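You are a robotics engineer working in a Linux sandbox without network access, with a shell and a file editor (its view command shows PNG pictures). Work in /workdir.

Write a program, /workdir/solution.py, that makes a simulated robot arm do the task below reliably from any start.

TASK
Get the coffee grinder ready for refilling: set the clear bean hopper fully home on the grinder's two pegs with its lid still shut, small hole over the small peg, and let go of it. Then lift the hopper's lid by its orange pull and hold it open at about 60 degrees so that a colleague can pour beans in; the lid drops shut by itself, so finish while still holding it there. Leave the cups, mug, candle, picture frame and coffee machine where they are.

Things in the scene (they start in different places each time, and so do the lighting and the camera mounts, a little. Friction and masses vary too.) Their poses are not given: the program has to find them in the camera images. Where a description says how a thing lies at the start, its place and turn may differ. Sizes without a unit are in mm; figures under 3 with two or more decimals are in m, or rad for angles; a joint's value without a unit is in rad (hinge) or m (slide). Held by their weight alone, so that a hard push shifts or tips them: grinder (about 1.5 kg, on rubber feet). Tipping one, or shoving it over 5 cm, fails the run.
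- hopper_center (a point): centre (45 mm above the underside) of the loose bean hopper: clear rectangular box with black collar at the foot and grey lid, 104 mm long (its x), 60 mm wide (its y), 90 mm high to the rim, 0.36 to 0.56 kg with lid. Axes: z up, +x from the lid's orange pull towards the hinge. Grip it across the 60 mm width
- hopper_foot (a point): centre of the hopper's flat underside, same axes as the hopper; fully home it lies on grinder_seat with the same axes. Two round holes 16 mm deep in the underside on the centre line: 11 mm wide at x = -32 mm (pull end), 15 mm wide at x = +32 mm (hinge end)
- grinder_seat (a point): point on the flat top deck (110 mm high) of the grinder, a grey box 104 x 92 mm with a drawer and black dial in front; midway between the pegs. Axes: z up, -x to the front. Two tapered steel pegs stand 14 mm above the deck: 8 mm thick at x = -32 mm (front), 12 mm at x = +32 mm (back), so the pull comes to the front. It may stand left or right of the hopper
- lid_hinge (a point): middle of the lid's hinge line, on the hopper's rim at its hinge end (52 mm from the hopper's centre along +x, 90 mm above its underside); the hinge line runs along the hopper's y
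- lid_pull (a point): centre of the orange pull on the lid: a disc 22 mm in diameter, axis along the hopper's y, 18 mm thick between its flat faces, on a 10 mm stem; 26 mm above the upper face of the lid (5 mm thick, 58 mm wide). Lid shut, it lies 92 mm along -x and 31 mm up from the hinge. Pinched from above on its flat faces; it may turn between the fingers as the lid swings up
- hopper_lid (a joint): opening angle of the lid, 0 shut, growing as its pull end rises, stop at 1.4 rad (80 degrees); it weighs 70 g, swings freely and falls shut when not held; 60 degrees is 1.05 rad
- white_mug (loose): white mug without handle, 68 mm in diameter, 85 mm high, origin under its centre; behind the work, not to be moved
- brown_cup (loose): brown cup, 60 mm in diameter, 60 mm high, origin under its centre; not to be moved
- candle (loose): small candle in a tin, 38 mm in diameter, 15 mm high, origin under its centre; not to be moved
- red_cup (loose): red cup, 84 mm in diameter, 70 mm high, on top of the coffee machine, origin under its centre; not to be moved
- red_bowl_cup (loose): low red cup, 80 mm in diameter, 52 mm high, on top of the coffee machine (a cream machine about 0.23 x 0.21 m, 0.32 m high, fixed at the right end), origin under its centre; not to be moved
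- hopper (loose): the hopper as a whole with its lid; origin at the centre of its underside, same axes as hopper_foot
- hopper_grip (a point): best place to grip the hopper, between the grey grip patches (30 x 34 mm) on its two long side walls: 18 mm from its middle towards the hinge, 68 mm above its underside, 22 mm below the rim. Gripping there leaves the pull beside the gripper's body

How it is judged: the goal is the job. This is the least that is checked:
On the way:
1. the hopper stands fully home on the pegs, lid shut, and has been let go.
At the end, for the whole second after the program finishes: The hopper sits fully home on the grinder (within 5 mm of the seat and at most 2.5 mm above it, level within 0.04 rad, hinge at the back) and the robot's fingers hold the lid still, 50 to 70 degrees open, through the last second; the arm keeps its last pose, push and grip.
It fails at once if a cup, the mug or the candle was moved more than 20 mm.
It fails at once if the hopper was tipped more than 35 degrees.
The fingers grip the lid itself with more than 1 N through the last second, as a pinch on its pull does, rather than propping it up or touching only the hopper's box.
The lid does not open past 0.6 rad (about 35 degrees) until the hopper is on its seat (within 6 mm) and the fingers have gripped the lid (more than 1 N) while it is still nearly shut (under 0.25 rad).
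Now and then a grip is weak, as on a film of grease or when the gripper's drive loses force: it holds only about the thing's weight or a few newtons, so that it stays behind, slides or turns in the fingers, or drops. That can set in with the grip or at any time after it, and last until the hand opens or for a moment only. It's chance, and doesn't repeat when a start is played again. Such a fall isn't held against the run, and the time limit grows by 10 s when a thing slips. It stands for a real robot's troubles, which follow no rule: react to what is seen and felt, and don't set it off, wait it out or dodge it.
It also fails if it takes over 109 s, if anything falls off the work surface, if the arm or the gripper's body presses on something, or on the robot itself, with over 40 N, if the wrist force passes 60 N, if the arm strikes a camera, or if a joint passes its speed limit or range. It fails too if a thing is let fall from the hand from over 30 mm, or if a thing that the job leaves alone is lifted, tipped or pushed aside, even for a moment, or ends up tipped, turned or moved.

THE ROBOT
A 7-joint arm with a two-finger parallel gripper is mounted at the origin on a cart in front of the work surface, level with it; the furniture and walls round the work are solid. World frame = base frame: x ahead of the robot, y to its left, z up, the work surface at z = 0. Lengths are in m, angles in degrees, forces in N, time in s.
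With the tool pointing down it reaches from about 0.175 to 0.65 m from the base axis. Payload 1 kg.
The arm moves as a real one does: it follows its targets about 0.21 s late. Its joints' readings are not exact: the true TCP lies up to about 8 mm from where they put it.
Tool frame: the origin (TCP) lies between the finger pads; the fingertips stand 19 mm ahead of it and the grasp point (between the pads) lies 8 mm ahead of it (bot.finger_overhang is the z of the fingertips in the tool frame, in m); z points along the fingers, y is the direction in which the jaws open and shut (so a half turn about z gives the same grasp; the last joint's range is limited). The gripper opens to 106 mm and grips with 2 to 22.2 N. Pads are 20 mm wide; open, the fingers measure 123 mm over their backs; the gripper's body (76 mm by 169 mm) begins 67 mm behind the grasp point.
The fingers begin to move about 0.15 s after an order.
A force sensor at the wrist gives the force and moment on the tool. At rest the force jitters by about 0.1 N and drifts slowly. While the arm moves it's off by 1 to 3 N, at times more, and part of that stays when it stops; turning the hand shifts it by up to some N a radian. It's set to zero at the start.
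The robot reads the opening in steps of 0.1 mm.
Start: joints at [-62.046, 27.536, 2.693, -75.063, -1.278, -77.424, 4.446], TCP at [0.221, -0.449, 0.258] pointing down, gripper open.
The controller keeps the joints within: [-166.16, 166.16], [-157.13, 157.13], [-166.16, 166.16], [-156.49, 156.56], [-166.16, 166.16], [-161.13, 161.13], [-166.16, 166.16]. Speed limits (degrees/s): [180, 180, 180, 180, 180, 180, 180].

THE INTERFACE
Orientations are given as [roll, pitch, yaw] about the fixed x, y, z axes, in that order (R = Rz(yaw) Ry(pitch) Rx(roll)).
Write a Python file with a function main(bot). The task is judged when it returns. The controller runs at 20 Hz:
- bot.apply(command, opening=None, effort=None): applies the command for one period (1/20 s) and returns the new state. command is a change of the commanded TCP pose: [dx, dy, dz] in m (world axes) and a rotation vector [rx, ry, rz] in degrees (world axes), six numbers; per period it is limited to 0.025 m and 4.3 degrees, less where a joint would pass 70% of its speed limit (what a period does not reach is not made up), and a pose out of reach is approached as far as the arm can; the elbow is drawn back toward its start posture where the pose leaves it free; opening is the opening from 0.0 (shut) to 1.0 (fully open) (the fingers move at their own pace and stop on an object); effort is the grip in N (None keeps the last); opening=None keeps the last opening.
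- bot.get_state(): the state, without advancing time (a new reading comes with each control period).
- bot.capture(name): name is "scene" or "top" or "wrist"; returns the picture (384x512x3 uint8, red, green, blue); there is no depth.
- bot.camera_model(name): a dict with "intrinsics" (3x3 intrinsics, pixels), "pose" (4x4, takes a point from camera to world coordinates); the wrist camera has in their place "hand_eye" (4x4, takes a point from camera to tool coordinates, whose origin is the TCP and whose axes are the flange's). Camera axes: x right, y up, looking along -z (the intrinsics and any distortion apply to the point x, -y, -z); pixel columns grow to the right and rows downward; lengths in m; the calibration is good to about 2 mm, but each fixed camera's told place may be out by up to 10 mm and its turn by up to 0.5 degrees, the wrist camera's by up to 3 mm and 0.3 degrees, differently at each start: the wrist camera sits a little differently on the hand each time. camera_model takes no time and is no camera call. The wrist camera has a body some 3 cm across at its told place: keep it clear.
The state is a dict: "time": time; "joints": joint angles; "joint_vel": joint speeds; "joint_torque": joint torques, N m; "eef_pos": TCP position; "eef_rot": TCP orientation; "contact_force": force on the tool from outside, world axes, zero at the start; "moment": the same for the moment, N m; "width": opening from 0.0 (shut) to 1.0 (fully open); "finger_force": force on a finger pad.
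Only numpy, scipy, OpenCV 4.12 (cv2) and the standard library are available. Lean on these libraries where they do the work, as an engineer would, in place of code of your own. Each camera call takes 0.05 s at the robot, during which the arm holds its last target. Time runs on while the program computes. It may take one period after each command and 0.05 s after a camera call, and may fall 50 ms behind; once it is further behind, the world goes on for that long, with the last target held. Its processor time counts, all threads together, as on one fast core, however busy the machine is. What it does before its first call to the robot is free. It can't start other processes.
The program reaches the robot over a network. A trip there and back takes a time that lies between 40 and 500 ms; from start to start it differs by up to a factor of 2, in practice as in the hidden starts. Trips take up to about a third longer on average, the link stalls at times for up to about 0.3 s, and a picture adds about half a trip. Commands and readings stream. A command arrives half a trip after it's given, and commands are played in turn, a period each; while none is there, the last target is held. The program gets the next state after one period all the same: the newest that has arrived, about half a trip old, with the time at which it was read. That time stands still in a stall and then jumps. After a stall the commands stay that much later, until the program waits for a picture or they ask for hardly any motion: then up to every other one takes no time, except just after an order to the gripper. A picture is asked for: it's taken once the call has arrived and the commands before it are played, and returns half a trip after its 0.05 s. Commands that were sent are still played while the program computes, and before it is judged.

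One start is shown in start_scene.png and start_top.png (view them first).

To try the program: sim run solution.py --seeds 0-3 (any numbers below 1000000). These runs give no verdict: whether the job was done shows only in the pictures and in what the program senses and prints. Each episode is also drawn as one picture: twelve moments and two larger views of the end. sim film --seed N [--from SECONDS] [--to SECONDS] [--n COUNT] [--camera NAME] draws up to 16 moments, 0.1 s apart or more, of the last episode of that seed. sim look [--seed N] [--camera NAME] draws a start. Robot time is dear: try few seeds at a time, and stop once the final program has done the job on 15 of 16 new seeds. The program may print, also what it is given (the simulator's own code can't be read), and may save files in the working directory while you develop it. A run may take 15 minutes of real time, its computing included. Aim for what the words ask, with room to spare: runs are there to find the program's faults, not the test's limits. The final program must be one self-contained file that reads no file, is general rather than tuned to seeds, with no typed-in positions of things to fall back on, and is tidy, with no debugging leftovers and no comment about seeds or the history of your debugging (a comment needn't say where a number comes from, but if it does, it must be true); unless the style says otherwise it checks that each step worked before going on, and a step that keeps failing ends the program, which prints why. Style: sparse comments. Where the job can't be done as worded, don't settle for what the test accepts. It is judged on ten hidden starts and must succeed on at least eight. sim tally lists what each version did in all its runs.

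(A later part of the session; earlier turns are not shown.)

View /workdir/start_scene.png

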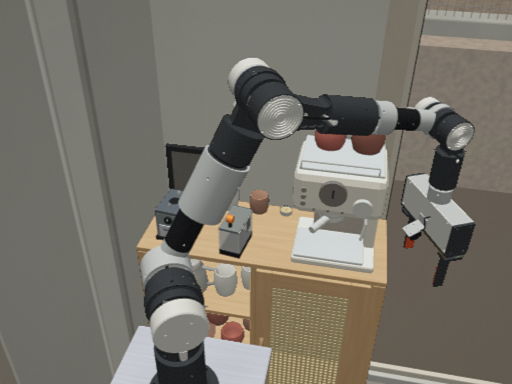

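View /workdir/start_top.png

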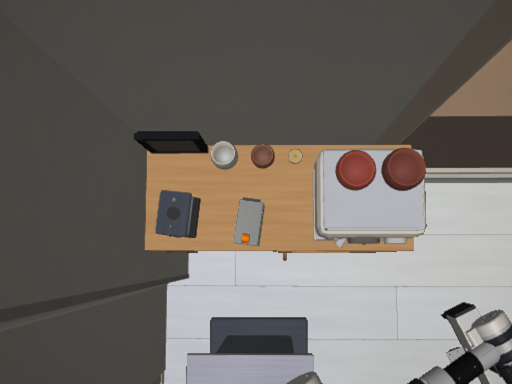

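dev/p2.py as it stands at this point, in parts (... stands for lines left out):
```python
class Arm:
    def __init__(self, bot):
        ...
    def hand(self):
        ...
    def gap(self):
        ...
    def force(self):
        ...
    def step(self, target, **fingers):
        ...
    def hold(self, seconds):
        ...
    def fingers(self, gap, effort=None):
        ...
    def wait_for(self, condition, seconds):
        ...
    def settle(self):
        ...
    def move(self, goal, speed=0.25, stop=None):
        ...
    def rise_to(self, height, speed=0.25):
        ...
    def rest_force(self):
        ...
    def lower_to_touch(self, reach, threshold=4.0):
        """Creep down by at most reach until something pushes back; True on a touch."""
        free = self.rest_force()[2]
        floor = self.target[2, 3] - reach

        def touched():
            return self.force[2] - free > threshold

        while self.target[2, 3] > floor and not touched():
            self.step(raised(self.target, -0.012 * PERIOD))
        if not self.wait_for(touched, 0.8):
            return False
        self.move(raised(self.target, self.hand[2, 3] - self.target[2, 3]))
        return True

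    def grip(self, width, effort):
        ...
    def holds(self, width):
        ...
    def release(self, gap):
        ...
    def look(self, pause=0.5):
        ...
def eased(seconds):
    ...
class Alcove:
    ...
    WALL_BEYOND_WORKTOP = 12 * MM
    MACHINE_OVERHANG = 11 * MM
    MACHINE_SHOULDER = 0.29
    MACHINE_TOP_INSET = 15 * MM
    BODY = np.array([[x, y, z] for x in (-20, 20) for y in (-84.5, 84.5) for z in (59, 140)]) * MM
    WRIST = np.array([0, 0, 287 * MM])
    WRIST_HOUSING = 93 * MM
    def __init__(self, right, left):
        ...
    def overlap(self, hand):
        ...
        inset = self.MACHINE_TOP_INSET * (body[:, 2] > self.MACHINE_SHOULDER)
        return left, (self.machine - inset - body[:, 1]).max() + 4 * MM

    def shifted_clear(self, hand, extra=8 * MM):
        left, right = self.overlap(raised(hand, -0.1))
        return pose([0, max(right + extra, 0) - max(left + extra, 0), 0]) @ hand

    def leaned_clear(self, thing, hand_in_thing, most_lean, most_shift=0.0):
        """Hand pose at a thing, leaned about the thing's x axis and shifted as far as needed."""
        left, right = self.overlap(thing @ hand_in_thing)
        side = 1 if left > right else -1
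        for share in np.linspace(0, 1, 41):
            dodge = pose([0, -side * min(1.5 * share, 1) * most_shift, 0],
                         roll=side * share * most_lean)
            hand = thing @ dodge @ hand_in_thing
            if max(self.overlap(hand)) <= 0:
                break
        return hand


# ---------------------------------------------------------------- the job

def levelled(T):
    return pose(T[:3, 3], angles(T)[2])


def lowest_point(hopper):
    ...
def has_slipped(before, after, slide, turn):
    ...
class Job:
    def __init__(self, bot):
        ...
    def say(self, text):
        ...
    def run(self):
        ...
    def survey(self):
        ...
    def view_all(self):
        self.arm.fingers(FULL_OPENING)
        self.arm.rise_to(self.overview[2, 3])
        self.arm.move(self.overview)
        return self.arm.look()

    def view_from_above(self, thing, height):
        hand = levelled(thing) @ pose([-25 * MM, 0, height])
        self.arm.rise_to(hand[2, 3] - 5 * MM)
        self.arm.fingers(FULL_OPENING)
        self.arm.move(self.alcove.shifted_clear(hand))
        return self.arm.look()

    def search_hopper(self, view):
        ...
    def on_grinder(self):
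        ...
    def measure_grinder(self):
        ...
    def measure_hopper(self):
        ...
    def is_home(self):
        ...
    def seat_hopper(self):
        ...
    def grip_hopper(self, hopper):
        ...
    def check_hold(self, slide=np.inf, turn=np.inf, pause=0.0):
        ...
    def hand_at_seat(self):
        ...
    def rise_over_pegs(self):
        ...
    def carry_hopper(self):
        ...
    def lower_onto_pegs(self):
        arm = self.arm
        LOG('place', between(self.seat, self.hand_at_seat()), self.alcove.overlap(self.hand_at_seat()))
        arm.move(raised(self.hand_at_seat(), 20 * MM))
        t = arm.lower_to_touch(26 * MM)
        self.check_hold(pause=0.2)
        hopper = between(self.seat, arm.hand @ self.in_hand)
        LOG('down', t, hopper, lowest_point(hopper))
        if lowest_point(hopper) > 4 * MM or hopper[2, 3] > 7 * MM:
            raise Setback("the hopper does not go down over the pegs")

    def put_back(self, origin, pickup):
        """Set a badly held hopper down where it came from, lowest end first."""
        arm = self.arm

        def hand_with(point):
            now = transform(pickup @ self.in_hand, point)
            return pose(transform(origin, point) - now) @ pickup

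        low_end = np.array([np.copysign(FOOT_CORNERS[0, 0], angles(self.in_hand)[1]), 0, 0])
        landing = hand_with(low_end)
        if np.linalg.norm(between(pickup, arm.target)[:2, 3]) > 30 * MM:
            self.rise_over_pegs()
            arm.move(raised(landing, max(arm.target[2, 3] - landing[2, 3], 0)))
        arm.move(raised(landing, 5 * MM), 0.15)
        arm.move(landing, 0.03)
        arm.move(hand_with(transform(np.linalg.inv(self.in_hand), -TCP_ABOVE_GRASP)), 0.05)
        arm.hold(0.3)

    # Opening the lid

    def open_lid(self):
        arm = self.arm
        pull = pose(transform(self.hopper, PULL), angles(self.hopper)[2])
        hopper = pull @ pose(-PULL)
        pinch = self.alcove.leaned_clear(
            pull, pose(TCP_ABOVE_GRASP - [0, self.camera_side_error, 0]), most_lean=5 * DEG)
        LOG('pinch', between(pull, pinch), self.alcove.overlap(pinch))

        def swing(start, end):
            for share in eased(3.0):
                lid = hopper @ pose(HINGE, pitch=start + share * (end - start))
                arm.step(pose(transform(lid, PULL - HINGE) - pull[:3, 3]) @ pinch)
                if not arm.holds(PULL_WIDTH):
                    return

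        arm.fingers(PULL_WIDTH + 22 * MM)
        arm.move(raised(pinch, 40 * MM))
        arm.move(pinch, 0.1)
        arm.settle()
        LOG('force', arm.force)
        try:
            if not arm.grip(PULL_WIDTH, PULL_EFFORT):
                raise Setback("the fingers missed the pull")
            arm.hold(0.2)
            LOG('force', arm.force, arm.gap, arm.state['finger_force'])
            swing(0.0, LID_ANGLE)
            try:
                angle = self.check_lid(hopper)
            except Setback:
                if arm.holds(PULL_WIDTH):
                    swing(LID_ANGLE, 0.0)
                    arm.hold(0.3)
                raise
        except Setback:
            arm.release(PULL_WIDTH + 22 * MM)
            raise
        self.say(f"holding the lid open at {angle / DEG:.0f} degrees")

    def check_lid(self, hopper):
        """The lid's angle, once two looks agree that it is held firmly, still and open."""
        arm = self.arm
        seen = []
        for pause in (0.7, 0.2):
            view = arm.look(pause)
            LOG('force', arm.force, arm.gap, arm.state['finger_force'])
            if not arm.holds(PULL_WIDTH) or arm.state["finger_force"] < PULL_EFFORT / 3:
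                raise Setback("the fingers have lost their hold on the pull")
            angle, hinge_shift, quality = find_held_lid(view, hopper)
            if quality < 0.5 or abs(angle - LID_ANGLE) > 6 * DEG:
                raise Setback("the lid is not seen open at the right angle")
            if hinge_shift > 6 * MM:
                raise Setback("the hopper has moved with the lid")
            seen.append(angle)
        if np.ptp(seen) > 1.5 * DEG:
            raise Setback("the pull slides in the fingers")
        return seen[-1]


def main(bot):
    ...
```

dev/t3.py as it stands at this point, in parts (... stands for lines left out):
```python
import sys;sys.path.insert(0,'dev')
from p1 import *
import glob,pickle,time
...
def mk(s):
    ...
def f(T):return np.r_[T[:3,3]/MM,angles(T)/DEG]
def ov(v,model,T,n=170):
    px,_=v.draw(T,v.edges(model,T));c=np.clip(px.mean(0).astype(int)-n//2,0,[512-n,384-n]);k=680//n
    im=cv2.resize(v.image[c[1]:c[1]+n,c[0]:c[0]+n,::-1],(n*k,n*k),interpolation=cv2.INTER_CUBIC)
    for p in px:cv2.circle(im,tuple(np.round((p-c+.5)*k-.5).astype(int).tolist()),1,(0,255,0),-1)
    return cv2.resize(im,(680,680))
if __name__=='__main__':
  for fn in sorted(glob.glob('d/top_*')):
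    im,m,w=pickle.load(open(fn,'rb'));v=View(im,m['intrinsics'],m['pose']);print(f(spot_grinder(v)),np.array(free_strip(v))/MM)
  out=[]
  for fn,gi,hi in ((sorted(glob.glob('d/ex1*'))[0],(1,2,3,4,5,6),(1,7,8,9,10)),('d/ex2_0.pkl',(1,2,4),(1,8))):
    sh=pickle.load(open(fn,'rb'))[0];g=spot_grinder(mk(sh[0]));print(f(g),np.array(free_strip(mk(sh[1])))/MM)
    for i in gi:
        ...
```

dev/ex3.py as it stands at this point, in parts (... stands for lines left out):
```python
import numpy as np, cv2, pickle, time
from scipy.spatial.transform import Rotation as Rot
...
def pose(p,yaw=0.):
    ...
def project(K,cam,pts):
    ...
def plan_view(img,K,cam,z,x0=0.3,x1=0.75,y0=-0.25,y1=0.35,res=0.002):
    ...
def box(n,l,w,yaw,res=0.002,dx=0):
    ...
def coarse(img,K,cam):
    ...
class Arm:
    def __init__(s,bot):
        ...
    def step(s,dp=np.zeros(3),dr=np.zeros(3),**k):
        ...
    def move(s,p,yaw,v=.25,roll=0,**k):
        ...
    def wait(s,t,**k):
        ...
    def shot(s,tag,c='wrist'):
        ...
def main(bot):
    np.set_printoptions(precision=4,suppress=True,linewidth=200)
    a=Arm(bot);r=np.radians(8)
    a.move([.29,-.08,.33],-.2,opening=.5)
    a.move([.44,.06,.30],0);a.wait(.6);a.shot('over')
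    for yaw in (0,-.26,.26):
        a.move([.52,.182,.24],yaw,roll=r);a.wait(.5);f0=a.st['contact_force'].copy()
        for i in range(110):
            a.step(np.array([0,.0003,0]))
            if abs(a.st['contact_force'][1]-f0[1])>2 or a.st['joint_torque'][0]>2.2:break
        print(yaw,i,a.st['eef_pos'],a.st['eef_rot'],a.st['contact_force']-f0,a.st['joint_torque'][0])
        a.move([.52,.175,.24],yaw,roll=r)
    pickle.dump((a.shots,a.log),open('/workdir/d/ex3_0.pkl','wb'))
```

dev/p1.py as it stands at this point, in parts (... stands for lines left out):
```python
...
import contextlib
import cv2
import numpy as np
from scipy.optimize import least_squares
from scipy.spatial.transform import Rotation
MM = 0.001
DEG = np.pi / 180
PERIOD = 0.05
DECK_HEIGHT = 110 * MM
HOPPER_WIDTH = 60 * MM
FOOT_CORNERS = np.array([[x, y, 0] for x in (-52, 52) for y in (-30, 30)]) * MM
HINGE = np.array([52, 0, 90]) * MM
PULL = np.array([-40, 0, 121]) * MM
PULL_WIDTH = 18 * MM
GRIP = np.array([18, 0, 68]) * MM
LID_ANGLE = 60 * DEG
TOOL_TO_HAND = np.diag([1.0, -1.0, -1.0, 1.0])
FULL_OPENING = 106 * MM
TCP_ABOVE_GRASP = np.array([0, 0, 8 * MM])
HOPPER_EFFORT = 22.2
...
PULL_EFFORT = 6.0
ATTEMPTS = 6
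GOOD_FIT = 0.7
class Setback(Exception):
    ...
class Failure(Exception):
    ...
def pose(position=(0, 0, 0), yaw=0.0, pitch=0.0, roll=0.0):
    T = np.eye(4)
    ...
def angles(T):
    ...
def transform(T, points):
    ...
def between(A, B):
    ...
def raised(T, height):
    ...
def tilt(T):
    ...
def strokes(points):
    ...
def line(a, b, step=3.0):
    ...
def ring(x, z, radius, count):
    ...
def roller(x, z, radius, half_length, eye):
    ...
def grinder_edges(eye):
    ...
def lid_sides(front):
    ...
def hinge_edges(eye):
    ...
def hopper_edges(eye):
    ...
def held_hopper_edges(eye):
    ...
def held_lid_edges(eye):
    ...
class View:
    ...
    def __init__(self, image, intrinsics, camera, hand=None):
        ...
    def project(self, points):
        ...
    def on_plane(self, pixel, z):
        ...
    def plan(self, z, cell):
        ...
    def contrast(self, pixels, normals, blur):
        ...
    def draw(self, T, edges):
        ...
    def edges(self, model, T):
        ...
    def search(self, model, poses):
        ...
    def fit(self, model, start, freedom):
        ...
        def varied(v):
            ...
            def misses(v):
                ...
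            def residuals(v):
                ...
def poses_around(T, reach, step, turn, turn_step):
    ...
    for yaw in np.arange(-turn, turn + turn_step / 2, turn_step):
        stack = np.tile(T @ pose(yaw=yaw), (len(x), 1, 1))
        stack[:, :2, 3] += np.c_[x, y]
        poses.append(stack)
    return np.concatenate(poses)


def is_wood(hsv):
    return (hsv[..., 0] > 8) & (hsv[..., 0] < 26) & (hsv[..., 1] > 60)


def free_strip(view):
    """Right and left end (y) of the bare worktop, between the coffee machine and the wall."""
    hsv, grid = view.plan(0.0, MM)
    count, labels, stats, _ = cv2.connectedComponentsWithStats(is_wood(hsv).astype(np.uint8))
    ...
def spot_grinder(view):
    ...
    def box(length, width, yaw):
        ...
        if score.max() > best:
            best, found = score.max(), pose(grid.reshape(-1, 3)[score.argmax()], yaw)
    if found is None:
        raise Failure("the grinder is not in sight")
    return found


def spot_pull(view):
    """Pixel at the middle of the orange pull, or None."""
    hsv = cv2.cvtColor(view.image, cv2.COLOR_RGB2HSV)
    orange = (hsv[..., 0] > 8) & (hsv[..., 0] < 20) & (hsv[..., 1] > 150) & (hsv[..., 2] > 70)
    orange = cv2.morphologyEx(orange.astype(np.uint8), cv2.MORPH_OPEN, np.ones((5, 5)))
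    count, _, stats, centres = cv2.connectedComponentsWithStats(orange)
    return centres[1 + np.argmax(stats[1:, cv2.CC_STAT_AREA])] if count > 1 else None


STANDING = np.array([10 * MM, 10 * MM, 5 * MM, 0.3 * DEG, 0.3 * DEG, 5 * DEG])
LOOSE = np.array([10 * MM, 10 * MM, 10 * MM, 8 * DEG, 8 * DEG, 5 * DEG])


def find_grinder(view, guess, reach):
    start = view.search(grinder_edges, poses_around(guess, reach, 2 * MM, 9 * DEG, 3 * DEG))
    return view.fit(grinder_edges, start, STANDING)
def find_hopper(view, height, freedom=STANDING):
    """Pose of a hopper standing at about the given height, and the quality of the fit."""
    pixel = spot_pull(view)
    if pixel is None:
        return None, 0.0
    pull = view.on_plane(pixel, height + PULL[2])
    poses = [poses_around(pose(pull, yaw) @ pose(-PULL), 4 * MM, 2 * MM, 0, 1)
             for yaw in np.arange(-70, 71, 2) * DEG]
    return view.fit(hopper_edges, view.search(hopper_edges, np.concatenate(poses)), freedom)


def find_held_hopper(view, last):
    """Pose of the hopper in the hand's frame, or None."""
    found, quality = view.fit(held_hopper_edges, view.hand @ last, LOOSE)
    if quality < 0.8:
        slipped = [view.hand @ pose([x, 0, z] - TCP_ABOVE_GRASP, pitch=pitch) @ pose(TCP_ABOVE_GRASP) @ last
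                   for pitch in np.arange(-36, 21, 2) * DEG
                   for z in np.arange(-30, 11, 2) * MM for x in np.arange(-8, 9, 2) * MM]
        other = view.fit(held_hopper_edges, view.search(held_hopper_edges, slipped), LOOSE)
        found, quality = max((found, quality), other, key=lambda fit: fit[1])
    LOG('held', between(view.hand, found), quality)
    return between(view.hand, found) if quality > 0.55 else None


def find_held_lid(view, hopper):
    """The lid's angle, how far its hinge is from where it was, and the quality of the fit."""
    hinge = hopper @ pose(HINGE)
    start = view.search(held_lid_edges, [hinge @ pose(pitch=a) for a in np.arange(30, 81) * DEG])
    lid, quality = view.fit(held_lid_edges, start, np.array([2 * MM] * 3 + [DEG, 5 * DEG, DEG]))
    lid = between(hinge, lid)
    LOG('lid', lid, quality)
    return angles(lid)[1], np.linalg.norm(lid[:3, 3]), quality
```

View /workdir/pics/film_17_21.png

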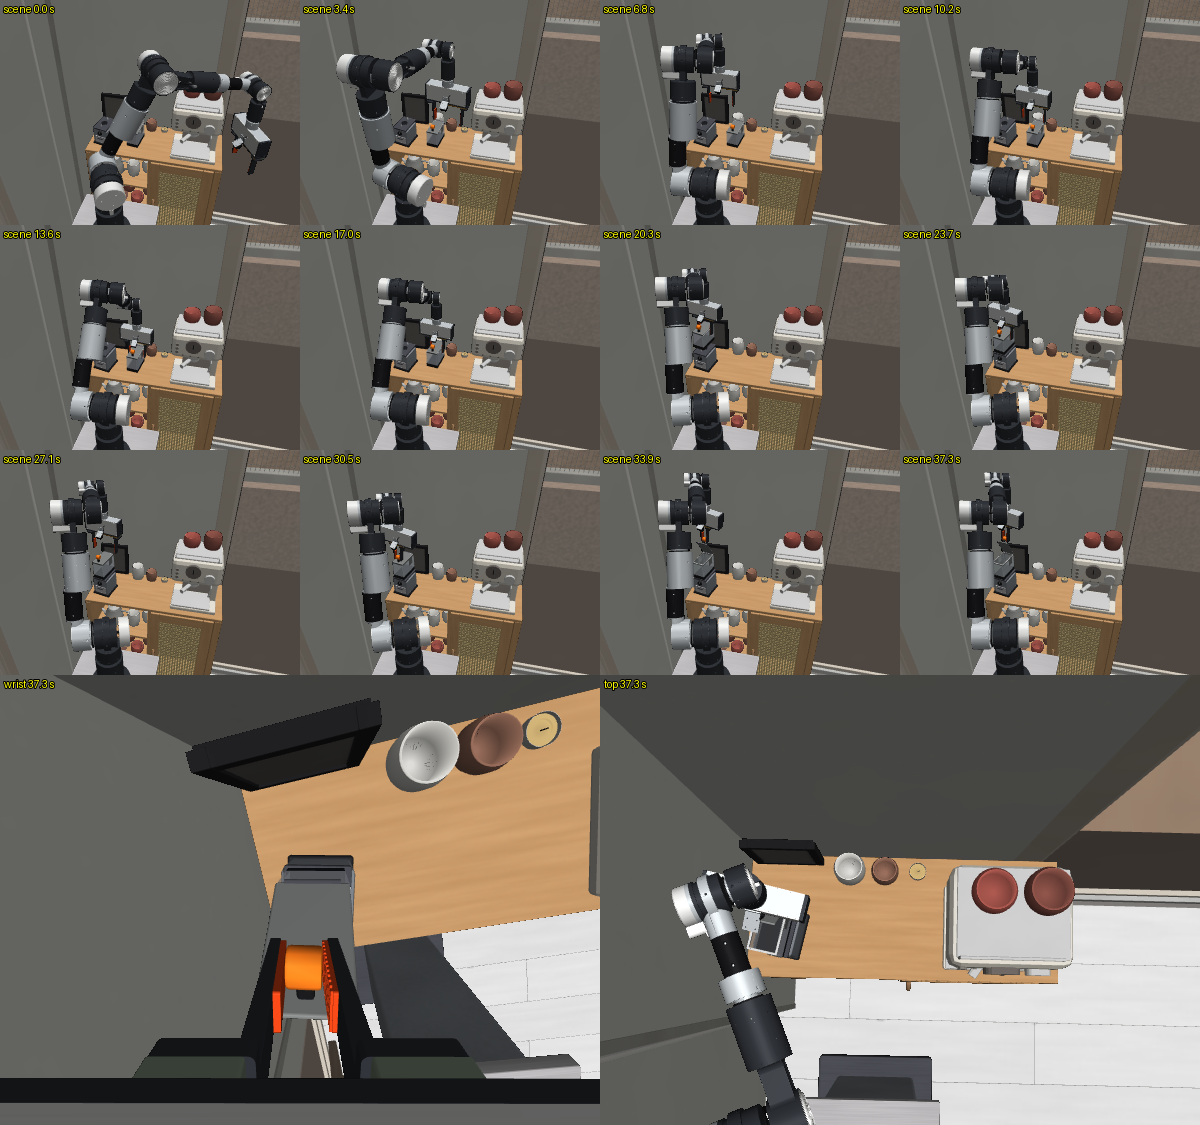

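```bash
cd /workdir; python3 - <<'E'
s=open('dev/p2.py').read()
def rep(a,b):
    global s
    assert s.count(a)==1,a
    s=s.replace(a,b)
a=s.index('    def leaned_clear');b=s.index('# ---------------------------------------------------------------- the job')
s=s[:a]+'''    def dodge(self, hands_for):
        """The least dodge, from -1 (to the left) to 1, at which all of hands_for(dodge) are clear."""
        def overlaps(amount):
            return np.max([self.overlap(hand) for hand in hands_for(amount)], axis=0)

        left, right = overlaps(0.0)
        for amount in np.linspace(0, 1 if left > right else -1, 41):
            if overlaps(amount).max() <= 0:
                break
        return amount

    def leaned_clear(self, thing, hand_in_thing, most_lean, most_shift=0.0):
        """Hand pose at a thing, leaned about the thing's x axis and shifted as far as needed."""
        def hand(amount):
            shift = -np.clip(1.5 * amount, -1, 1) * most_shift
            return thing @ pose([0, shift, 0], roll=amount * most_lean) @ hand_in_thing

        return hand(self.dodge(lambda amount: [hand(amount)]))


'''+s[b:]
rep('''        self.arm.fingers(FULL_OPENING)
        self.arm.rise_to(self.overview[2, 3])
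''','''        self.arm.rise_to(self.overview[2, 3])
        self.arm.fingers(FULL_OPENING)
''')
rep('''        arm.move(raised(landing, 5 * MM), 0.15)
        arm.move(landing, 0.03)
        arm.move(hand_with(transform(np.linalg.inv(self.in_hand), -TCP_ABOVE_GRASP)), 0.05)
        arm.hold(0.3)
''','''        free = arm.force[2]

        def pressing():
            return arm.force[2] - free > 12

        upright = hand_with(transform(np.linalg.inv(self.in_hand), -TCP_ABOVE_GRASP))
        for goal, speed in ((landing, 0.12), (upright, 0.05)):
            if not arm.move(goal, speed, stop=pressing):
                break
        arm.hold(0.3)
''')
a=s.index('    def open_lid');b=s.index('    def check_lid')
s=s[:a]+'''    def lid_path(self, hopper):
        """The hand's pose on the pull as a function of the lid's angle."""
        yaw = angles(hopper)[2]
        tcp = pose(TCP_ABOVE_GRASP - [0, self.camera_side_error, 0])

        def hand(angle, dodge):
            pull = transform(hopper @ pose(HINGE, pitch=angle), PULL - HINGE)
            # Where the pull end points at the obstacle, slanting towards the hinge gains room too.
            slant = 25 * DEG * abs(dodge) * (1 - angle / LID_ANGLE) * (dodge * yaw < 0)
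            return pose(pull, yaw) @ pose(roll=6 * DEG * dodge) @ pose(pitch=slant) @ tcp

        amount = self.alcove.dodge(
            lambda dodge: [hand(angle, dodge) for angle in np.linspace(0, LID_ANGLE, 4)])
        LOG('pinch', amount, self.alcove.overlap(hand(0, amount)), self.alcove.overlap(hand(LID_ANGLE, amount)))
        return lambda angle: hand(angle, amount)

    def open_lid(self):
        arm = self.arm
        hopper = pose(transform(self.hopper, PULL), angles(self.hopper)[2]) @ pose(-PULL)
        path = self.lid_path(hopper)
        opening = PULL_WIDTH + 22 * MM

        def swing(start, end):
            for share in eased(3.0):
                if not arm.holds(PULL_WIDTH):
                    return
                arm.step(path(start + share * (end - start)))

        arm.fingers(opening)
        arm.move(raised(path(0.0), 40 * MM))
        arm.move(path(0.0), 0.1)
        free = arm.rest_force()
        LOG('force', free)
        if not arm.grip(PULL_WIDTH, PULL_EFFORT):
            arm.release(opening)
            raise Setback("the fingers missed the pull")
        arm.hold(0.2)
        LOG('force', arm.force, arm.gap, arm.state['finger_force'])
        swing(0.0, LID_ANGLE)
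        try:
            self.ease_hinge(free)
            angle = self.check_lid(hopper)
        except Setback:
            swing(LID_ANGLE, 0.0)
            arm.hold(0.3)
            arm.release(opening)
            raise
        self.say(f"holding the lid open at {angle / DEG:.0f} degrees")

    def ease_hinge(self, free):
        """Trim the hand's height until it neither lifts the hopper by its hinge nor leans on it."""
        arm = self.arm
        for _ in range(4):
            if not arm.holds(PULL_WIDTH):
                return
            arm.hold(0.6)
            push = (arm.rest_force() - free)[2]
            LOG('push', push)
            if -0.8 < push < 2.0:
                return
            arm.move(raised(arm.target, np.copysign(0.7 * MM, push)))

'''+s[b:]
rep("for pause in (0.7, 0.2):","for pause in (0.0, 0.3):")
rep("        t = arm.lower_to_touch(26 * MM)\n","        arm.lower_to_touch(26 * MM)\n")
rep("LOG('down', t, hopper","LOG('down', hopper")
rep('''        """Creep down by at most reach until something pushes back; True on a touch."""''','''        """Creep down by at most reach, until something pushes back."""''')
rep('''        if not self.wait_for(touched, 0.8):
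            return False
        self.move(raised(self.target, self.hand[2, 3] - self.target[2, 3]))
        return True
''','''        if self.wait_for(touched, 0.8):
            self.move(raised(self.target, self.hand[2, 3] - self.target[2, 3]))
''')
open('dev/p2.py','w').write(s)
E
cat > dev/build.sh <<'E'
cd /workdir; cat dev/p1.py dev/p2.py dev/rec.py > dev/try.py; cat dev/p1.py dev/p2.py | grep -v '^ *LOG(' > solution.py
E
sh dev/build.sh; sim run dev/try.py --seeds 21-21; sim run dev/try.py --seeds 13-14; sim run dev/try.py --seeds 9-9
```

```text
seed 21: ran (42.4 s, 0.95 s of it while the program computed)
  peaks (forces smoothed over 0.04 s; joint_speed as a share of its limit): {'wrist_N': 13.16, 'joint_speed': 0.24}
  printed:
    /workdir/d/run_1799218932190.pkl
       5.8 survey [516. 192. 110.   0.   0.  -9.] [502.9 188.1 106.2   0.5  -0.2 -11.9] -0.151 0.284 0.265
       5.9 search [array([528.4,  32.7,  -3.8,  -0.4,   0.6,  -7.8]), 0.9779] [array([555.1,  25.8, 110.7,  -0.1,  -3.3, -21.4]), 0.2541]
       8.3 grinder [503.8 188.5 106.4  -0.3  -0.1 -11.9] 0.9141
       10.6 hopper [529.5  32.8  -4.7  -0.2   0.   -7.6] 1.0 
       10.6 grip [18.  0. 76.  0.  0.  0.] [-0.1416, -0.099]
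       14.9 hold 0.0599 22.1956 [-0.01  1.76 -0.39] [ 0.25 -0.06  0.02]
       14.9 held [-17.8  -0.8 -75.   -0.3   0.5   0.1] 0.9716
       16.2 hold 0.0599 22.1955 [ 0.18  0.49 -4.95] [ 0.01 -0.09 -0.  ]
       16.2 held [-17.8  -0.9 -75.   -0.4   0.5   0.1] 0.9858
       17.9 hold 0.0599 22.1952 [-0.22  0.31 -4.8 ] [-0.02 -0.1  -0.  ]
       17.9 held [-17.8  -0.9 -74.9  -0.4   0.5   0.1] 0.9716
       19.8 hold 0.0599 22.1954 [ 0.22  0.09 -4.54] [-0.08 -0.06 -0.  ]
       19.8 held [-17.7  -0.8 -74.3  -0.4   0.6   0.1] 0.9504
       19.8 place [17.  -2.4 74.4  2.4 -0.6 -0.1] [-0.0007, -0.2486]
       24.2 hold 0.0599 22.2004 [0.56 0.45 1.68] [-0.17 -0.25 -0.05]
       24.2 held [-18.6  -0.8 -74.   -0.5   1.3   0.1] 0.9362
       24.2 down [ 0.2 -0.   1.5  2.   0.6  0. ] -0.0001
       27.7 hopper [502.9 186.6 104.8  -1.1   0.2 -12.2] 0.9448 [-0.5 -2.  -1.6 -1.1  0.2 -0.3]
     27.6 s  the hopper is home and let go
       27.7 pinch 0.9 [-0.0, -0.2561] [-0.0095, -0.2522]
       30.0 force [-0.42  0.48  0.22]
       30.8 force [-0.35  0.73 -0.4 ] 0.0192 5.9748
       34.6 push -2.4614
       36.0 push -1.8655
       38.4 push 5.4318
       39.3 push 5.4153
       40.0 force [-0.94  1.19  4.64] 0.0193 5.8635
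       40.0 lid [ 0.2 -0.4  2.  -1.3 60.8 -0.7] 0.9255
       40.9 force [-0.88  1.05  3.3 ] 0.0193 5.8896
       40.9 lid [ 0.4 -0.2  2.1 -0.8 60.8 -0.5] 0.9149
     40.9 s  holding the lid open at 61 degrees
seed 21 drawn, picture: /workdir/pics/film_19_21.png
1 run
seed 13: ran (38.05 s, 0.98 s of it while the program computed)
  peaks (forces smoothed over 0.04 s; joint_speed as a share of its limit): {'wrist_N': 15.53, 'joint_speed': 0.17}
  printed:
    /workdir/d/run_1799218976665.pkl
       5.8 survey [500.  36. 110.   0.   0.  -9.] [483.5  29.7 106.9  -0.1  -0.1  -6.9] -0.154 0.281 0.265
       5.9 search [array([536.6, 195. ,  -4.1,   0.3,   0.5,  -7.2]), 0.8343] [array([558. , 138.3, 102.2,  -3.7,  -8.6,  -8.5]), 0.442]
       8.2 grinder [482.6  30.2 106.   -0.2  -0.4  -7. ] 0.8991
       10.6 hopper [537.8 195.   -3.6  -0.1   0.2  -7.3] 0.8674 
       10.6 grip [18.  -8.8 76.   2.6  0.   0. ] [-0.001, -0.2464]
       15.0 hold 0.0599 22.1858 [0.54 4.62 5.02] [ 1.15 -0.06 -0.02]
       15.0 held [-18.1  -1.4 -75.7   0.2   0.3  -0.2] 0.9716
       16.4 hold 0.0599 22.1747 [ 0.65 -0.86 -5.1 ] [-0.08 -0.09  0.02]
       16.4 held [-17.9  -1.4 -75.7   0.2   0.1  -0.1] 0.9858
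       18.0 hold 0.0599 22.1746 [ 0.55 -0.9  -4.96] [-0.1  -0.08  0.01]
       18.0 held [-17.9  -1.4 -75.6   0.2   0.1  -0.2] 0.9787
       20.0 hold 0.0599 22.1756 [ 0.76 -0.4  -4.99] [ 0.01 -0.08  0.01]
       20.0 held [-17.9  -1.3 -75.7   0.3   0.1  -0.1] 0.922
       20.0 place [17.7  1.7 75.7 -0.3 -0.1  0.1] [-0.1407, -0.0988]
       24.8 hold 0.0599 22.1905 [ 0.56 -0.25  2.14] [ 0.08 -0.17 -0.  ]
       24.8 held [-18.8  -1.9 -75.6  -0.1   0.8   0. ] 0.9362
       24.8 down [ 0.  -0.5  0.8 -0.4  0.5  0.1] 0.0001
       28.3 hopper [483.1  28.7 105.6  -0.7  -0.3  -6.8] 0.9558 [ 0.7 -1.4 -0.5 -0.7 -0.3  0.2]
     28.2 s  the hopper is home and let go
       28.3 pinch 0.0 [-0.1353, -0.1204] [-0.1439, -0.1119]
       30.4 force [ 0.66 -0.75 -0.05]
       31.2 force [ 0.71 -0.5   0.32] 0.018 6.0
       35.0 push -0.0768
       35.6 force [-0.24  0.34  0.12] 0.018 5.9999
       35.6 lid [ 0.8 -0.4 -0.9 -0.5 58.1 -0.4] 0.883
       36.5 force [ 0.1   0.4  -0.05] 0.018 5.9998
       36.6 lid [ 0.4 -0.5 -2.8 -0.7 57.8 -0.7] 0.9043
     36.5 s  holding the lid open at 58 degrees
seed 14: ran (16.27 s, 0.54 s of it while the program computed)
  peaks (forces smoothed over 0.04 s; joint_speed as a share of its limit): {'wrist_N': 0.61, 'joint_speed': 0.17}
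  printed:
    /workdir/d/run_1799218976698.pkl
       6.1 survey [494. -64. 110.   0.   0.  12.] [490.5 -75.3 105.2  -0.4  -0.1  10.5] -0.152 0.283 0.267
       6.1 search [None, 0.0] [None, 0.0]
       7.7 search [None, 0.0] [None, 0.0]
      7.7 s  setback: no upright hopper is in sight
       9.1 search [None, 0.0] [None, 0.0]
      9.1 s  setback: no upright hopper is in sight
       10.6 search [None, 0.0] [None, 0.0]
     10.6 s  setback: no upright hopper is in sight
       12.0 search [None, 0.0] [None, 0.0]
     12.0 s  setback: no upright hopper is in sight
       13.3 search [None, 0.0] [None, 0.0]
     13.3 s  setback: no upright hopper is in sight
       14.7 search [None, 0.0] [None, 0.0]
     14.7 s  setback: no upright hopper is in sight
    Giving up: 6 attempts failed, the last because no upright hopper is in sight
seed 13 drawn, picture: /workdir/pics/film_21_13.png
seed 14 drawn, picture: /workdir/pics/film_21_14.png
2 run
seed 9: ran (16.15 s, 0.53 s of it while the program computed)
  peaks (forces smoothed over 0.04 s; joint_speed as a share of its limit): {'wrist_N': 0.62, 'joint_speed': 0.17}
  printed:
    /workdir/d/run_1799219016371.pkl
       6.1 survey [512. -48. 110.   0.   0.   9.] [500.3 -54.1 106.5  -0.4  -0.2   8.1] -0.158 0.276 0.266
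       6.1 search [None, 0.0] [None, 0.0]
       7.7 search [None, 0.0] [None, 0.0]
      7.7 s  setback: no upright hopper is in sight
       9.1 search [None, 0.0] [None, 0.0]
      9.1 s  setback: no upright hopper is in sight
       10.5 search [None, 0.0] [None, 0.0]
     10.5 s  setback: no upright hopper is in sight
       11.9 search [None, 0.0] [None, 0.0]
     11.9 s  setback: no upright hopper is in sight
       13.2 search [None, 0.0] [None, 0.0]
     13.2 s  setback: no upright hopper is in sight
       14.6 search [None, 0.0] [None, 0.0]
     14.6 s  setback: no upright hopper is in sight
    Giving up: 6 attempts failed, the last because no upright hopper is in sight
seed 9 drawn, picture: /workdir/pics/film_22_9.png
1 run
```

```bash
cd /workdir; cat > dev/t6.py <<'E'
exec(open('dev/t3.py').read().split("if __name__")[0])
out=[]
for fn in sorted(glob.glob('d/run*'))+['d/ex2_0.pkl','d/ex3_0.pkl']+glob.glob('d/ex1*'):
    sh=pickle.load(open(fn,'rb'))[0];s=sh[1] if len(sh)>1 else sh[0];hsv=cv2.cvtColor(s[1],cv2.COLOR_RGB2HSV)
    w=is_wood(hsv);ws=np.median(hsv[w],0)
    m=((hsv[...,0]>8)&(hsv[...,0]<24)&(hsv[...,1]>ws[1]+30)).astype(np.uint8);m=cv2.morphologyEx(m,cv2.MORPH_OPEN,np.ones((3,3)))
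    n,l,st,c=cv2.connectedComponentsWithStats(m);print(fn,ws,[(int(st[i,4]),c[i].round(),np.percentile(hsv[l==i],[10,50,90],axis=0).T.tolist()) for i in range(1,n) if st[i,4]>20])
    out.append(s[1][...,::-1])
cv2.imwrite('d/m.png',np.vstack([np.hstack(out[i:i+3]) for i in (0,3,6)]))
E
python3 dev/t6.py
```

View /workdir/d/m.png

```text
d/run_1799218476933.pkl [ 15.  87. 164.] [(246, array([286., 196.]), [[11.0, 12.0, 12.0], [155.5, 169.0, 175.0], [142.0, 175.0, 188.0]])]
d/run_1799218730330.pkl [ 15.  84. 183.] [(265, array([278., 164.]), [[12.0, 13.0, 16.0], [147.0, 159.0, 170.0], [166.4, 208.0, 214.0]])]
d/run_1799218730338.pkl [ 15.  91. 157.] [(353, array([126., 167.]), [[11.0, 12.0, 12.0], [155.2, 161.0, 163.0], [124.2, 157.0, 179.0]])]
d/run_1799218772067.pkl [ 15.  91. 170.] [(311, array([383., 199.]), [[11.0, 12.0, 13.0], [164.0, 172.0, 186.0], [80.0, 166.0, 189.0]])]
d/run_1799218932190.pkl [ 15.  84. 183.] [(266, array([278., 164.]), [[12.0, 13.0, 16.0], [146.5, 159.5, 170.0], [165.5, 208.0, 214.0]])]
d/run_1799218976665.pkl [ 15.  85. 179.] [(360, array([137., 143.]), [[10.0, 12.0, 13.0], [152.0, 159.5, 164.0], [108.0, 187.5, 206.0]])]
d/run_1799218976698.pkl [ 15.  90. 170.] [(245, array([226., 183.]), [[10.0, 11.0, 12.0], [135.0, 146.0, 149.6], [122.4, 167.0, 187.0]])]
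d/run_1799219016371.pkl [ 15.  81. 184.] [(294, array([194., 136.]), [[10.0, 13.0, 16.0], [123.0, 139.0, 146.0], [146.3, 206.0, 212.0]])]
d/ex2_0.pkl [ 15.  87. 176.] [(301, array([177., 186.]), [[11.0, 14.0, 16.0], [147.0, 160.0, 182.0], [96.0, 198.0, 207.0]])]
d/ex3_0.pkl [ 15.  75. 193.] [(353, array([156., 125.]), [[10.0, 13.0, 16.0], [145.0, 160.0, 180.0], [109.0, 212.0, 222.0]])]
d/ex1_1799217631743.pkl [ 15.  83. 186.] [(364, array([373., 146.]), [[11.0, 12.0, 12.0], [161.0, 167.0, 177.0], [142.0, 187.0, 212.0]])]
```

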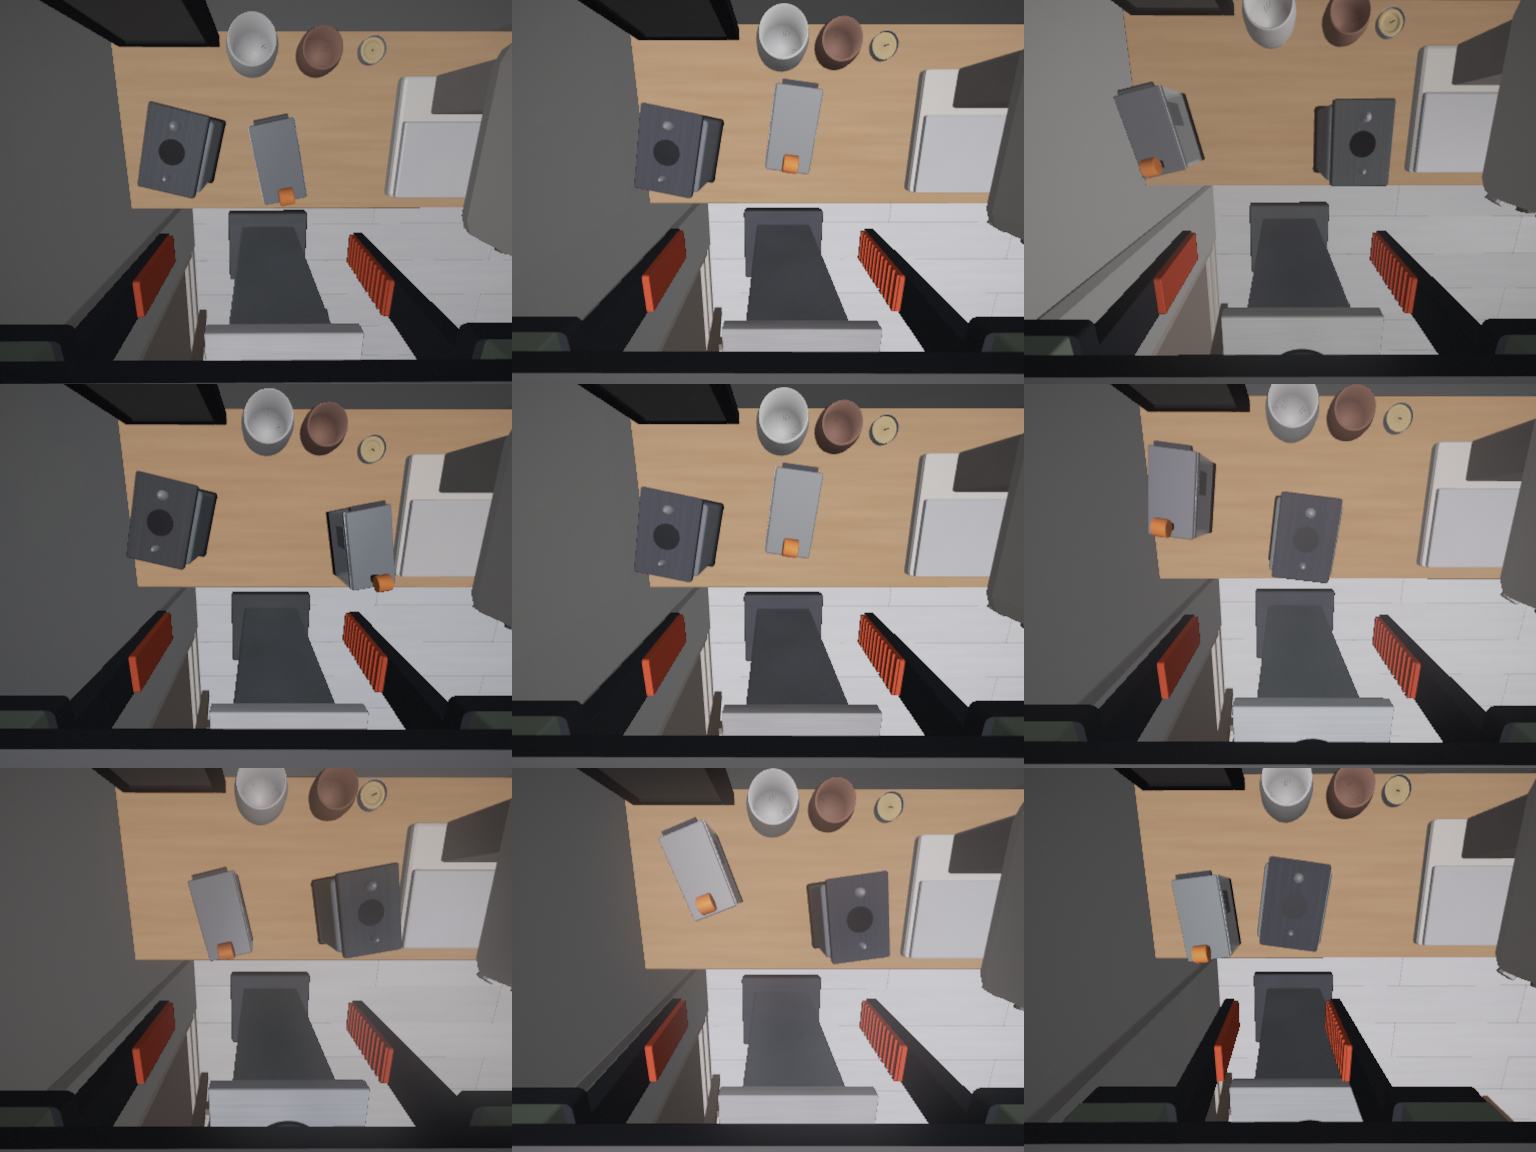

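```bash
cd /workdir; python3 - <<'E'
s=open('dev/p1.py').read()
def rep(a,b):
    global s
    assert s.count(a)==1,a
    s=s.replace(a,b)
rep('''def is_wood(hsv):
    return (hsv[..., 0] > 8) & (hsv[..., 0] < 26) & (hsv[..., 1] > 60)
''','''def warm_colours(hsv):
    """Mask of the wood and orange hues, and their usual saturation, which is the worktop's."""
    warm = (hsv[..., 0] > 8) & (hsv[..., 0] < 26) & (hsv[..., 1] > 45)
    return warm, np.median(hsv[..., 1][warm]) if warm.any() else 255.0


def is_wood(hsv):
    warm, saturation = warm_colours(hsv)
    return warm & (hsv[..., 1] > 0.55 * saturation)
''')
a=s.index('def spot_pull');b=s.index('STANDING =')
s=s[:a]+'''def spot_pull(view):
    """Middle pixels of the largest orange patches, one of which should be the pull."""
    hsv = cv2.cvtColor(view.image, cv2.COLOR_RGB2HSV)
    warm, saturation = warm_colours(hsv)
    orange = warm & (hsv[..., 1] > saturation + 26) & (hsv[..., 2] > 55)
    orange = cv2.morphologyEx(orange.astype(np.uint8), cv2.MORPH_OPEN, np.ones((5, 5)))
    _, _, stats, centres = cv2.connectedComponentsWithStats(orange)
    return centres[1:][np.argsort(-stats[1:, cv2.CC_STAT_AREA])[:3]]


'''+s[b:]
a=s.index('    pixel = spot_pull');b=s.index('def find_held_hopper')
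s=s[:a]+'''    fits = [(None, 0.0)]
    for pixel in spot_pull(view):
        pull = view.on_plane(pixel, height + PULL[2])
        poses = [poses_around(pose(pull, yaw) @ pose(-PULL), 6 * MM, 2 * MM, 0, 1)
                 for yaw in np.arange(-70, 71, 2) * DEG]
        fits.append(view.fit(hopper_edges, view.search(hopper_edges, np.concatenate(poses)), freedom))
    return max(fits, key=lambda fit: fit[1])


'''+s[b:]
open('dev/p1.py','w').write(s)
s=open('dev/p2.py').read()
rep("if -0.8 < push < 2.0:","if -1.2 < push < 5.0:")
rep("np.copysign(0.7 * MM, push)","np.copysign(0.5 * MM, push)")
open('dev/p2.py','w').write(s)
E
cat > dev/t7.py <<'E'
exec(open('dev/t3.py').read().split("if __name__")[0])
for fn in sorted(glob.glob('d/run*')):
    sh=pickle.load(open(fn,'rb'))[0];t=mk(sh[0]);r,l=free_strip(t);print(round(l-r,3),round(free_strip(mk(sh[1]))[1],3),f(spot_grinder(t)),[len(spot_pull(mk(s))) for s in sh[1:]],[(f(T),round(q,2)) for T,q in [find_hopper(mk(sh[1]),-.004)]])
E
python3 dev/t7.py; sh dev/build.sh;  sim run dev/try.py --seeds 14-14; sim run dev/try.py --seeds 9-9
```

```text
0.434 0.268 [522. 154. 110.   0.   0. -12.] [1, 1, 1, 0, 0, 0, 0, 0, 0, 1, 1, 1, 1, 1, 1] [(array([494. ,  24.6,  -5.5,  -0.2,   0.2,  11.6]), np.float64(0.99))]
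0.435 0.265 [516. 192. 110.   0.   0.  -9.] [1, 1, 1, 0, 0, 0, 0, 0, 1, 1, 1] [(array([528.4,  32.7,  -3.7,  -0.4,   0.6,  -7.8]), np.float64(0.98))]
0.434 0.266 [482. -66. 110.   0.   0.   0.] [1, 0, 1, 0, 0, 0, 0, 0, 1, 1, 1] [(array([490.6, 208.5,  -7.9,   0.1,   0.1,  12.8]), np.float64(0.96))]
0.434 0.267 [518. 184. 110.   0.   0. -12.] [1, 0, 1, 0, 0, 1, 0, 1, 0, 0, 0, 0, 0, 1, 1, 1] [(array([486.6, -84.7,  -5.5,  -0.2,   0.2,  11.4]), np.float64(0.76))]
0.435 0.265 [516. 192. 110.   0.   0.  -9.] [1, 1, 1, 0, 0, 0, 0, 0, 1, 1, 1] [(array([528.4,  32.8,  -3.7,  -0.4,   0.6,  -7.8]), np.float64(0.98))]
0.434 0.265 [502.  36. 110.   0.   0.  -9.] [1, 1, 1, 0, 0, 0, 0, 0, 1, 1, 1] [(array([536.5, 195. ,  -4.1,   0.3,   0.5,  -7.2]), np.float64(0.83))]
0.433 0.267 [494. -64. 110.   0.   0.  12.] [1, 1, 1, 1, 1, 1, 1] [(array([482.8, 108.6,  -2.8,   0.3,   0.2,  13.2]), np.float64(0.92))]
0.434 0.266 [512. -48. 110.   0.   0.   6.] [1, 1, 1, 1, 1, 1, 1] [(array([556.4, 143.4,  -8.7,   0. ,   0.3,  20.3]), np.float64(0.83))]
seed 14: ran (41.5 s, 1.04 s of it while the program computed)
  peaks (forces smoothed over 0.04 s; joint_speed as a share of its limit): {'wrist_N': 16.0, 'joint_speed': 0.17}
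  printed:
    /workdir/d/run_1799219077608.pkl
       6.1 survey [494. -64. 110.   0.   0.  12.] [490.5 -75.2 105.4  -0.4  -0.1  10.6] -0.151 0.282 0.267
       6.2 search [array([482.9, 108.7,  -3.1,   0.3,   0.2,  13.1]), 0.9337] [array([487.2,  55.2, 112.6,   4.1,   4.6, -69.8]), 0.2597]
       8.9 grinder [491.6 -75.1 106.2  -0.   -0.1  10.4] 0.8434
       11.7 hopper [483.7 108.3  -4.5   0.    0.2  13. ] 0.9503 
       11.7 grip [18.  0. 76.  0.  0.  0.] [-0.0617, -0.1765]
       16.5 hold 0.0599 22.1983 [-0.02  0.89 -0.56] [ 0.1   0.01 -0.02]
       16.5 held [-17.8  -0.8 -75.3   0.    0.3  -0.1] 0.9504
       18.0 hold 0.0599 22.1977 [ 0.25  0.09 -5.53] [ 0.02 -0.09  0.01]
       18.0 held [-17.7  -0.8 -74.8  -0.1   0.3  -0.2] 0.922
       19.9 hold 0.0599 22.1981 [ 0.44  0.27 -5.38] [ 0.02 -0.08 -0.  ]
       19.9 held [-17.8  -0.9 -75.3   0.    0.3  -0. ] 0.9291
       22.1 hold 0.0599 22.1979 [ 0.18  0.02 -5.48] [ 0.1  -0.06 -0.01]
       22.1 held [-17.7  -0.7 -74.7   0.    0.3  -0.2] 0.8865
       22.1 place [17.3  4.8 74.6 -3.1 -0.3  0.2] [-0.2261, -0.0002]
       27.0 hold 0.0599 22.1662 [ 1.83 -0.25 -0.45] [ 0.13 -0.43 -0.06]
       27.0 held [-18.4   0.1 -73.7   0.7   0.9  -0.1] 0.9007
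       27.0 down [ 0.3  0.1  2.4 -2.5  0.4 -0.1] 0.0007
       30.9 hopper [490.  -74.  106.    0.3   0.3  10.4] 0.8674 [-1.4  1.4 -0.2  0.3  0.3  0.1]
     30.8 s  the hopper is home and let go
       30.9 pinch -0.15 [-0.247, -0.0001] [-0.2373, -0.0125]
       33.2 force [ 0.43  0.09 -0.15]
       34.2 force [ 0.38 -0.41  0.14] 0.0182 6.003
       38.0 push 1.1089
       38.8 force [-0.56 -0.65  1.22] 0.0182 6.003
       38.8 lid [-0.1  0.  -4.2  0.6 58.   0.4] 0.9149
       39.9 force [-0.38 -0.74  1.81] 0.0182 6.0084
       40.0 lid [-0.1 -0.  -4.2  0.6 58.   0.4] 0.8936
     39.9 s  holding the lid open at 58 degrees
seed 14 drawn, picture: /workdir/pics/film_23_14.png
1 run
seed 9: ran (41.49 s, 1.07 s of it while the program computed)
  peaks (forces smoothed over 0.04 s; joint_speed as a share of its limit): {'wrist_N': 14.46, 'joint_speed': 0.17}
  printed:
    /workdir/d/run_1799219118880.pkl
       6.1 survey [512. -48. 110.   0.   0.   6.] [500.3 -54.1 106.5  -0.4  -0.2   8.1] -0.158 0.276 0.266
       6.2 search [array([556.3, 143.5,  -8.7,   0. ,   0.3,  20.4]), 0.8122] [array([549.4,  69.8, 123.1,  -1.7,   4.4, -47.7]), 0.1878]
       8.9 grinder [500.5 -53.5 105.9  -0.2  -0.4   8. ] 0.8853
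       11.7 hopper [557.6 143.1  -4.3  -0.1  -0.2  20.5] 0.9834 
       11.7 grip [18.  0. 76.  0.  0.  0.] [-0.0236, -0.2162]
       16.5 hold 0.0599 22.1999 [-1.82  3.27  0.27] [ 0.47  0.25 -0.07]
       16.5 held [-18.8  -1.3 -75.8   0.1   0.4  -0. ] 0.9716
       18.1 hold 0.0599 22.1967 [-0.42  0.85 -5.38] [ 0.03 -0.09 -0.01]
       18.1 held [-18.8  -1.3 -75.7   0.1   0.4  -0. ] 0.9291
       19.9 hold 0.0599 22.1967 [-0.47  0.91 -5.55] [ 0.03 -0.08 -0.03]
       19.9 held [-18.7  -1.4 -75.7   0.1   0.3  -0. ] 0.9716
       22.2 hold 0.0599 22.1966 [-0.36  1.   -5.11] [-0.   -0.07 -0.01]
       22.2 held [-18.2  -1.4 -75.7  -0.    0.1  -0.2] 0.922
       22.2 place [18.1  1.4 75.7  0.  -0.1  0.2] [-0.2228, -0.0169]
       27.2 hold 0.0599 22.2054 [-1.56  1.57  2.85] [ 0.34  0.1  -0.04]
       27.2 held [-18.8  -1.2 -75.6   0.1   0.6  -0. ] 0.9787
       27.2 down [-0.3  0.   0.4  0.1  0.4  0.1] -0.0
       31.1 hopper [500.3 -53.2 106.5   0.2   0.3   8.1] 0.9448 [-0.2  0.4  0.6  0.2  0.3  0.1]
     31.0 s  the hopper is home and let go
       31.1 pinch 0.0 [-0.2308, -0.0237] [-0.2205, -0.034]
       33.2 force [-0.24  0.73 -0.13]
       34.2 force [-0.33  0.68 -0.03] 0.018 5.9994
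       38.0 push -0.4409
       38.7 force [-0.93  0.43 -0.44] 0.018 5.9995
       38.7 lid [-0.3  0.  -0.9  0.3 59.2  0.3] 0.9468
       39.9 force [-1.07  0.48 -0.44] 0.018 5.9995
       39.9 lid [-0.1  0.  -0.6  0.4 59.3  0.3] 0.9362
     39.9 s  holding the lid open at 59 degrees
seed 9 drawn, picture: /workdir/pics/film_24_9.png
1 run
```

```bash
cd /workdir; python3 - <<'E'
s=open('dev/p1.py').read()
s=s.replace('''"""The lid's angle, how far its hinge is from where it was, and the quality of the fit."""''','''"""The lid's angle, the shift of its hinge, and the quality of the fit."""''').replace("return angles(lid)[1], np.linalg.norm(lid[:3, 3]), quality","return angles(lid)[1], lid[:3, 3], quality")
open('dev/p1.py','w').write(s)
s=open('dev/p2.py').read()
s=s.replace("if hinge_shift > 6 * MM:","if max(np.linalg.norm(hinge_shift[:2]), hinge_shift[2]) > 5 * MM:")
open('dev/p2.py','w').write(s)
E
sh dev/build.sh; sim run dev/try.py --seeds 100-107 > d/b1.txt; grep -E "^seed|peaks|setback|Giv|holding|down|push|lid \[|pkl|Error" d/b1.txt | grep -v drawn
```

```text
seed 100: ran (38.45 s, 1.05 s of it while the program computed)
  peaks (forces smoothed over 0.04 s; joint_speed as a share of its limit): {'wrist_N': 12.27, 'joint_speed': 0.29}
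    /workdir/d/run_1799219173075.pkl
       25.2 down [-0.2  0.1  0.5  0.   0.4  0. ] 0.0
       35.4 push 1.3117
       36.0 lid [ 0.6 -0.4 -1.1 -0.5 58.  -0.5] 0.9149
       37.0 lid [ 0.4 -0.4 -2.8 -0.4 57.7 -0.4] 0.9787
     36.9 s  holding the lid open at 58 degrees
seed 101: ran (60.79 s, 1.68 s of it while the program computed)
  peaks (forces smoothed over 0.04 s; joint_speed as a share of its limit): {'wrist_N': 15.47, 'joint_speed': 0.43}
    /workdir/d/run_1799219173081.pkl
     20.5 s  setback: the hopper slips in the fingers
       46.3 down [-0.4  0.1  0.5  0.1  0.7  0.3] -0.0003
       57.2 push 0.6151
       58.1 lid [ 1.2  0.4 -3.2  1.1 56.7  1. ] 0.9043
       59.2 lid [ 0.9  0.6 -3.4  0.7 56.8  1.2] 0.9043
     59.2 s  holding the lid open at 57 degrees
seed 102: ran (40.99 s, 1.0 s of it while the program computed)
  peaks (forces smoothed over 0.04 s; joint_speed as a share of its limit): {'wrist_N': 12.35, 'joint_speed': 0.22}
    /workdir/d/run_1799219173077.pkl
       26.8 down [ 0.1 -0.4 -0.1 -0.2  0.6  0. ] -0.0008
       37.5 push -1.1073
       38.4 lid [-0.2 -0.3 -1.5 -0.7 59.8  0. ] 0.8404
       39.5 lid [-0.1 -0.4 -1.4 -0.7 59.8  0.3] 0.8404
     39.4 s  holding the lid open at 60 degrees
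seed 103: ran (41.5 s, 1.02 s of it while the program computed)
  peaks (forces smoothed over 0.04 s; joint_speed as a share of its limit): {'wrist_N': 10.75, 'joint_speed': 0.23}
    /workdir/d/run_1799219173088.pkl
       27.2 down [-0.4  0.4 -0.5 -0.3  0.7 -0.1] -0.0013
       38.0 push 0.8539
       38.9 lid [-0.5 -0.2 -1.5  0.2 58.9  0. ] 0.9043
       40.0 lid [ 0.4 -0.2 -2.  -0.2 58.2 -0. ] 0.883
     39.9 s  holding the lid open at 58 degrees
seed 104: ran (42.43 s, 0.97 s of it while the program computed)
  peaks (forces smoothed over 0.04 s; joint_speed as a share of its limit): {'wrist_N': 11.65, 'joint_speed': 0.18}
    /workdir/d/run_1799219213154.pkl
       27.9 down [-0.2 -0.2  0.7 -0.   0.6  0.2] 0.0002
       38.9 push 1.4759
       39.7 lid [ 0.8 -0.2 -0.6  0.1 58.1  0. ] 0.9043
       40.9 lid [ 0.8 -0.3 -0.8 -0.1 58.  -0.1] 0.9043
     40.8 s  holding the lid open at 58 degrees
seed 105: ran (42.62 s, 1.08 s of it while the program computed)
  peaks (forces smoothed over 0.04 s; joint_speed as a share of its limit): {'wrist_N': 15.33, 'joint_speed': 0.17}
    /workdir/d/run_1799219213185.pkl
       27.8 down [-0.1  0.4  2.5  4.8  0.6  0.1] -0.0006
       39.0 push 0.9094
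       39.9 lid [-0.3  0.4 -2.5 -0.1 58.6  1.1] 0.8191
       41.0 lid [-0.5  0.2 -2.2 -0.5 58.7  0.8] 0.8404
     41.0 s  holding the lid open at 59 degrees
seed 106: ran (53.78 s, 1.62 s of it while the program computed)
  peaks (forces smoothed over 0.04 s; joint_speed as a share of its limit): {'wrist_N': 11.95, 'joint_speed': 0.19}
    /workdir/d/run_1799219215352.pkl
     18.3 s  setback: the hopper slips in the fingers
       40.8 down [-0.2  0.5  3.5 -3.9  0.6  0.2] 0.0009
       50.9 push -0.331
       51.4 lid [ 0.5  0.5 -2.4  0.5 58.3  0.4] 0.9149
       52.2 lid [ 0.5  0.5 -2.7  0.5 58.   0.4] 0.9149
     52.2 s  holding the lid open at 58 degrees
seed 107: ran (39.88 s, 1.05 s of it while the program computed)
  peaks (forces smoothed over 0.04 s; joint_speed as a share of its limit): {'wrist_N': 12.09, 'joint_speed': 0.22}
    /workdir/d/run_1799219238820.pkl
       26.1 down [-0.2  0.   0.4 -0.   0.5  0.1] -0.0001
       36.6 push -0.1949
       37.3 lid [-0.1  0.   0.   0.2 59.4  0.2] 0.9043
       38.3 lid [-0.1 -0.   0.1  0.2 59.4  0.1] 0.8936
     38.3 s  holding the lid open at 59 degrees
```

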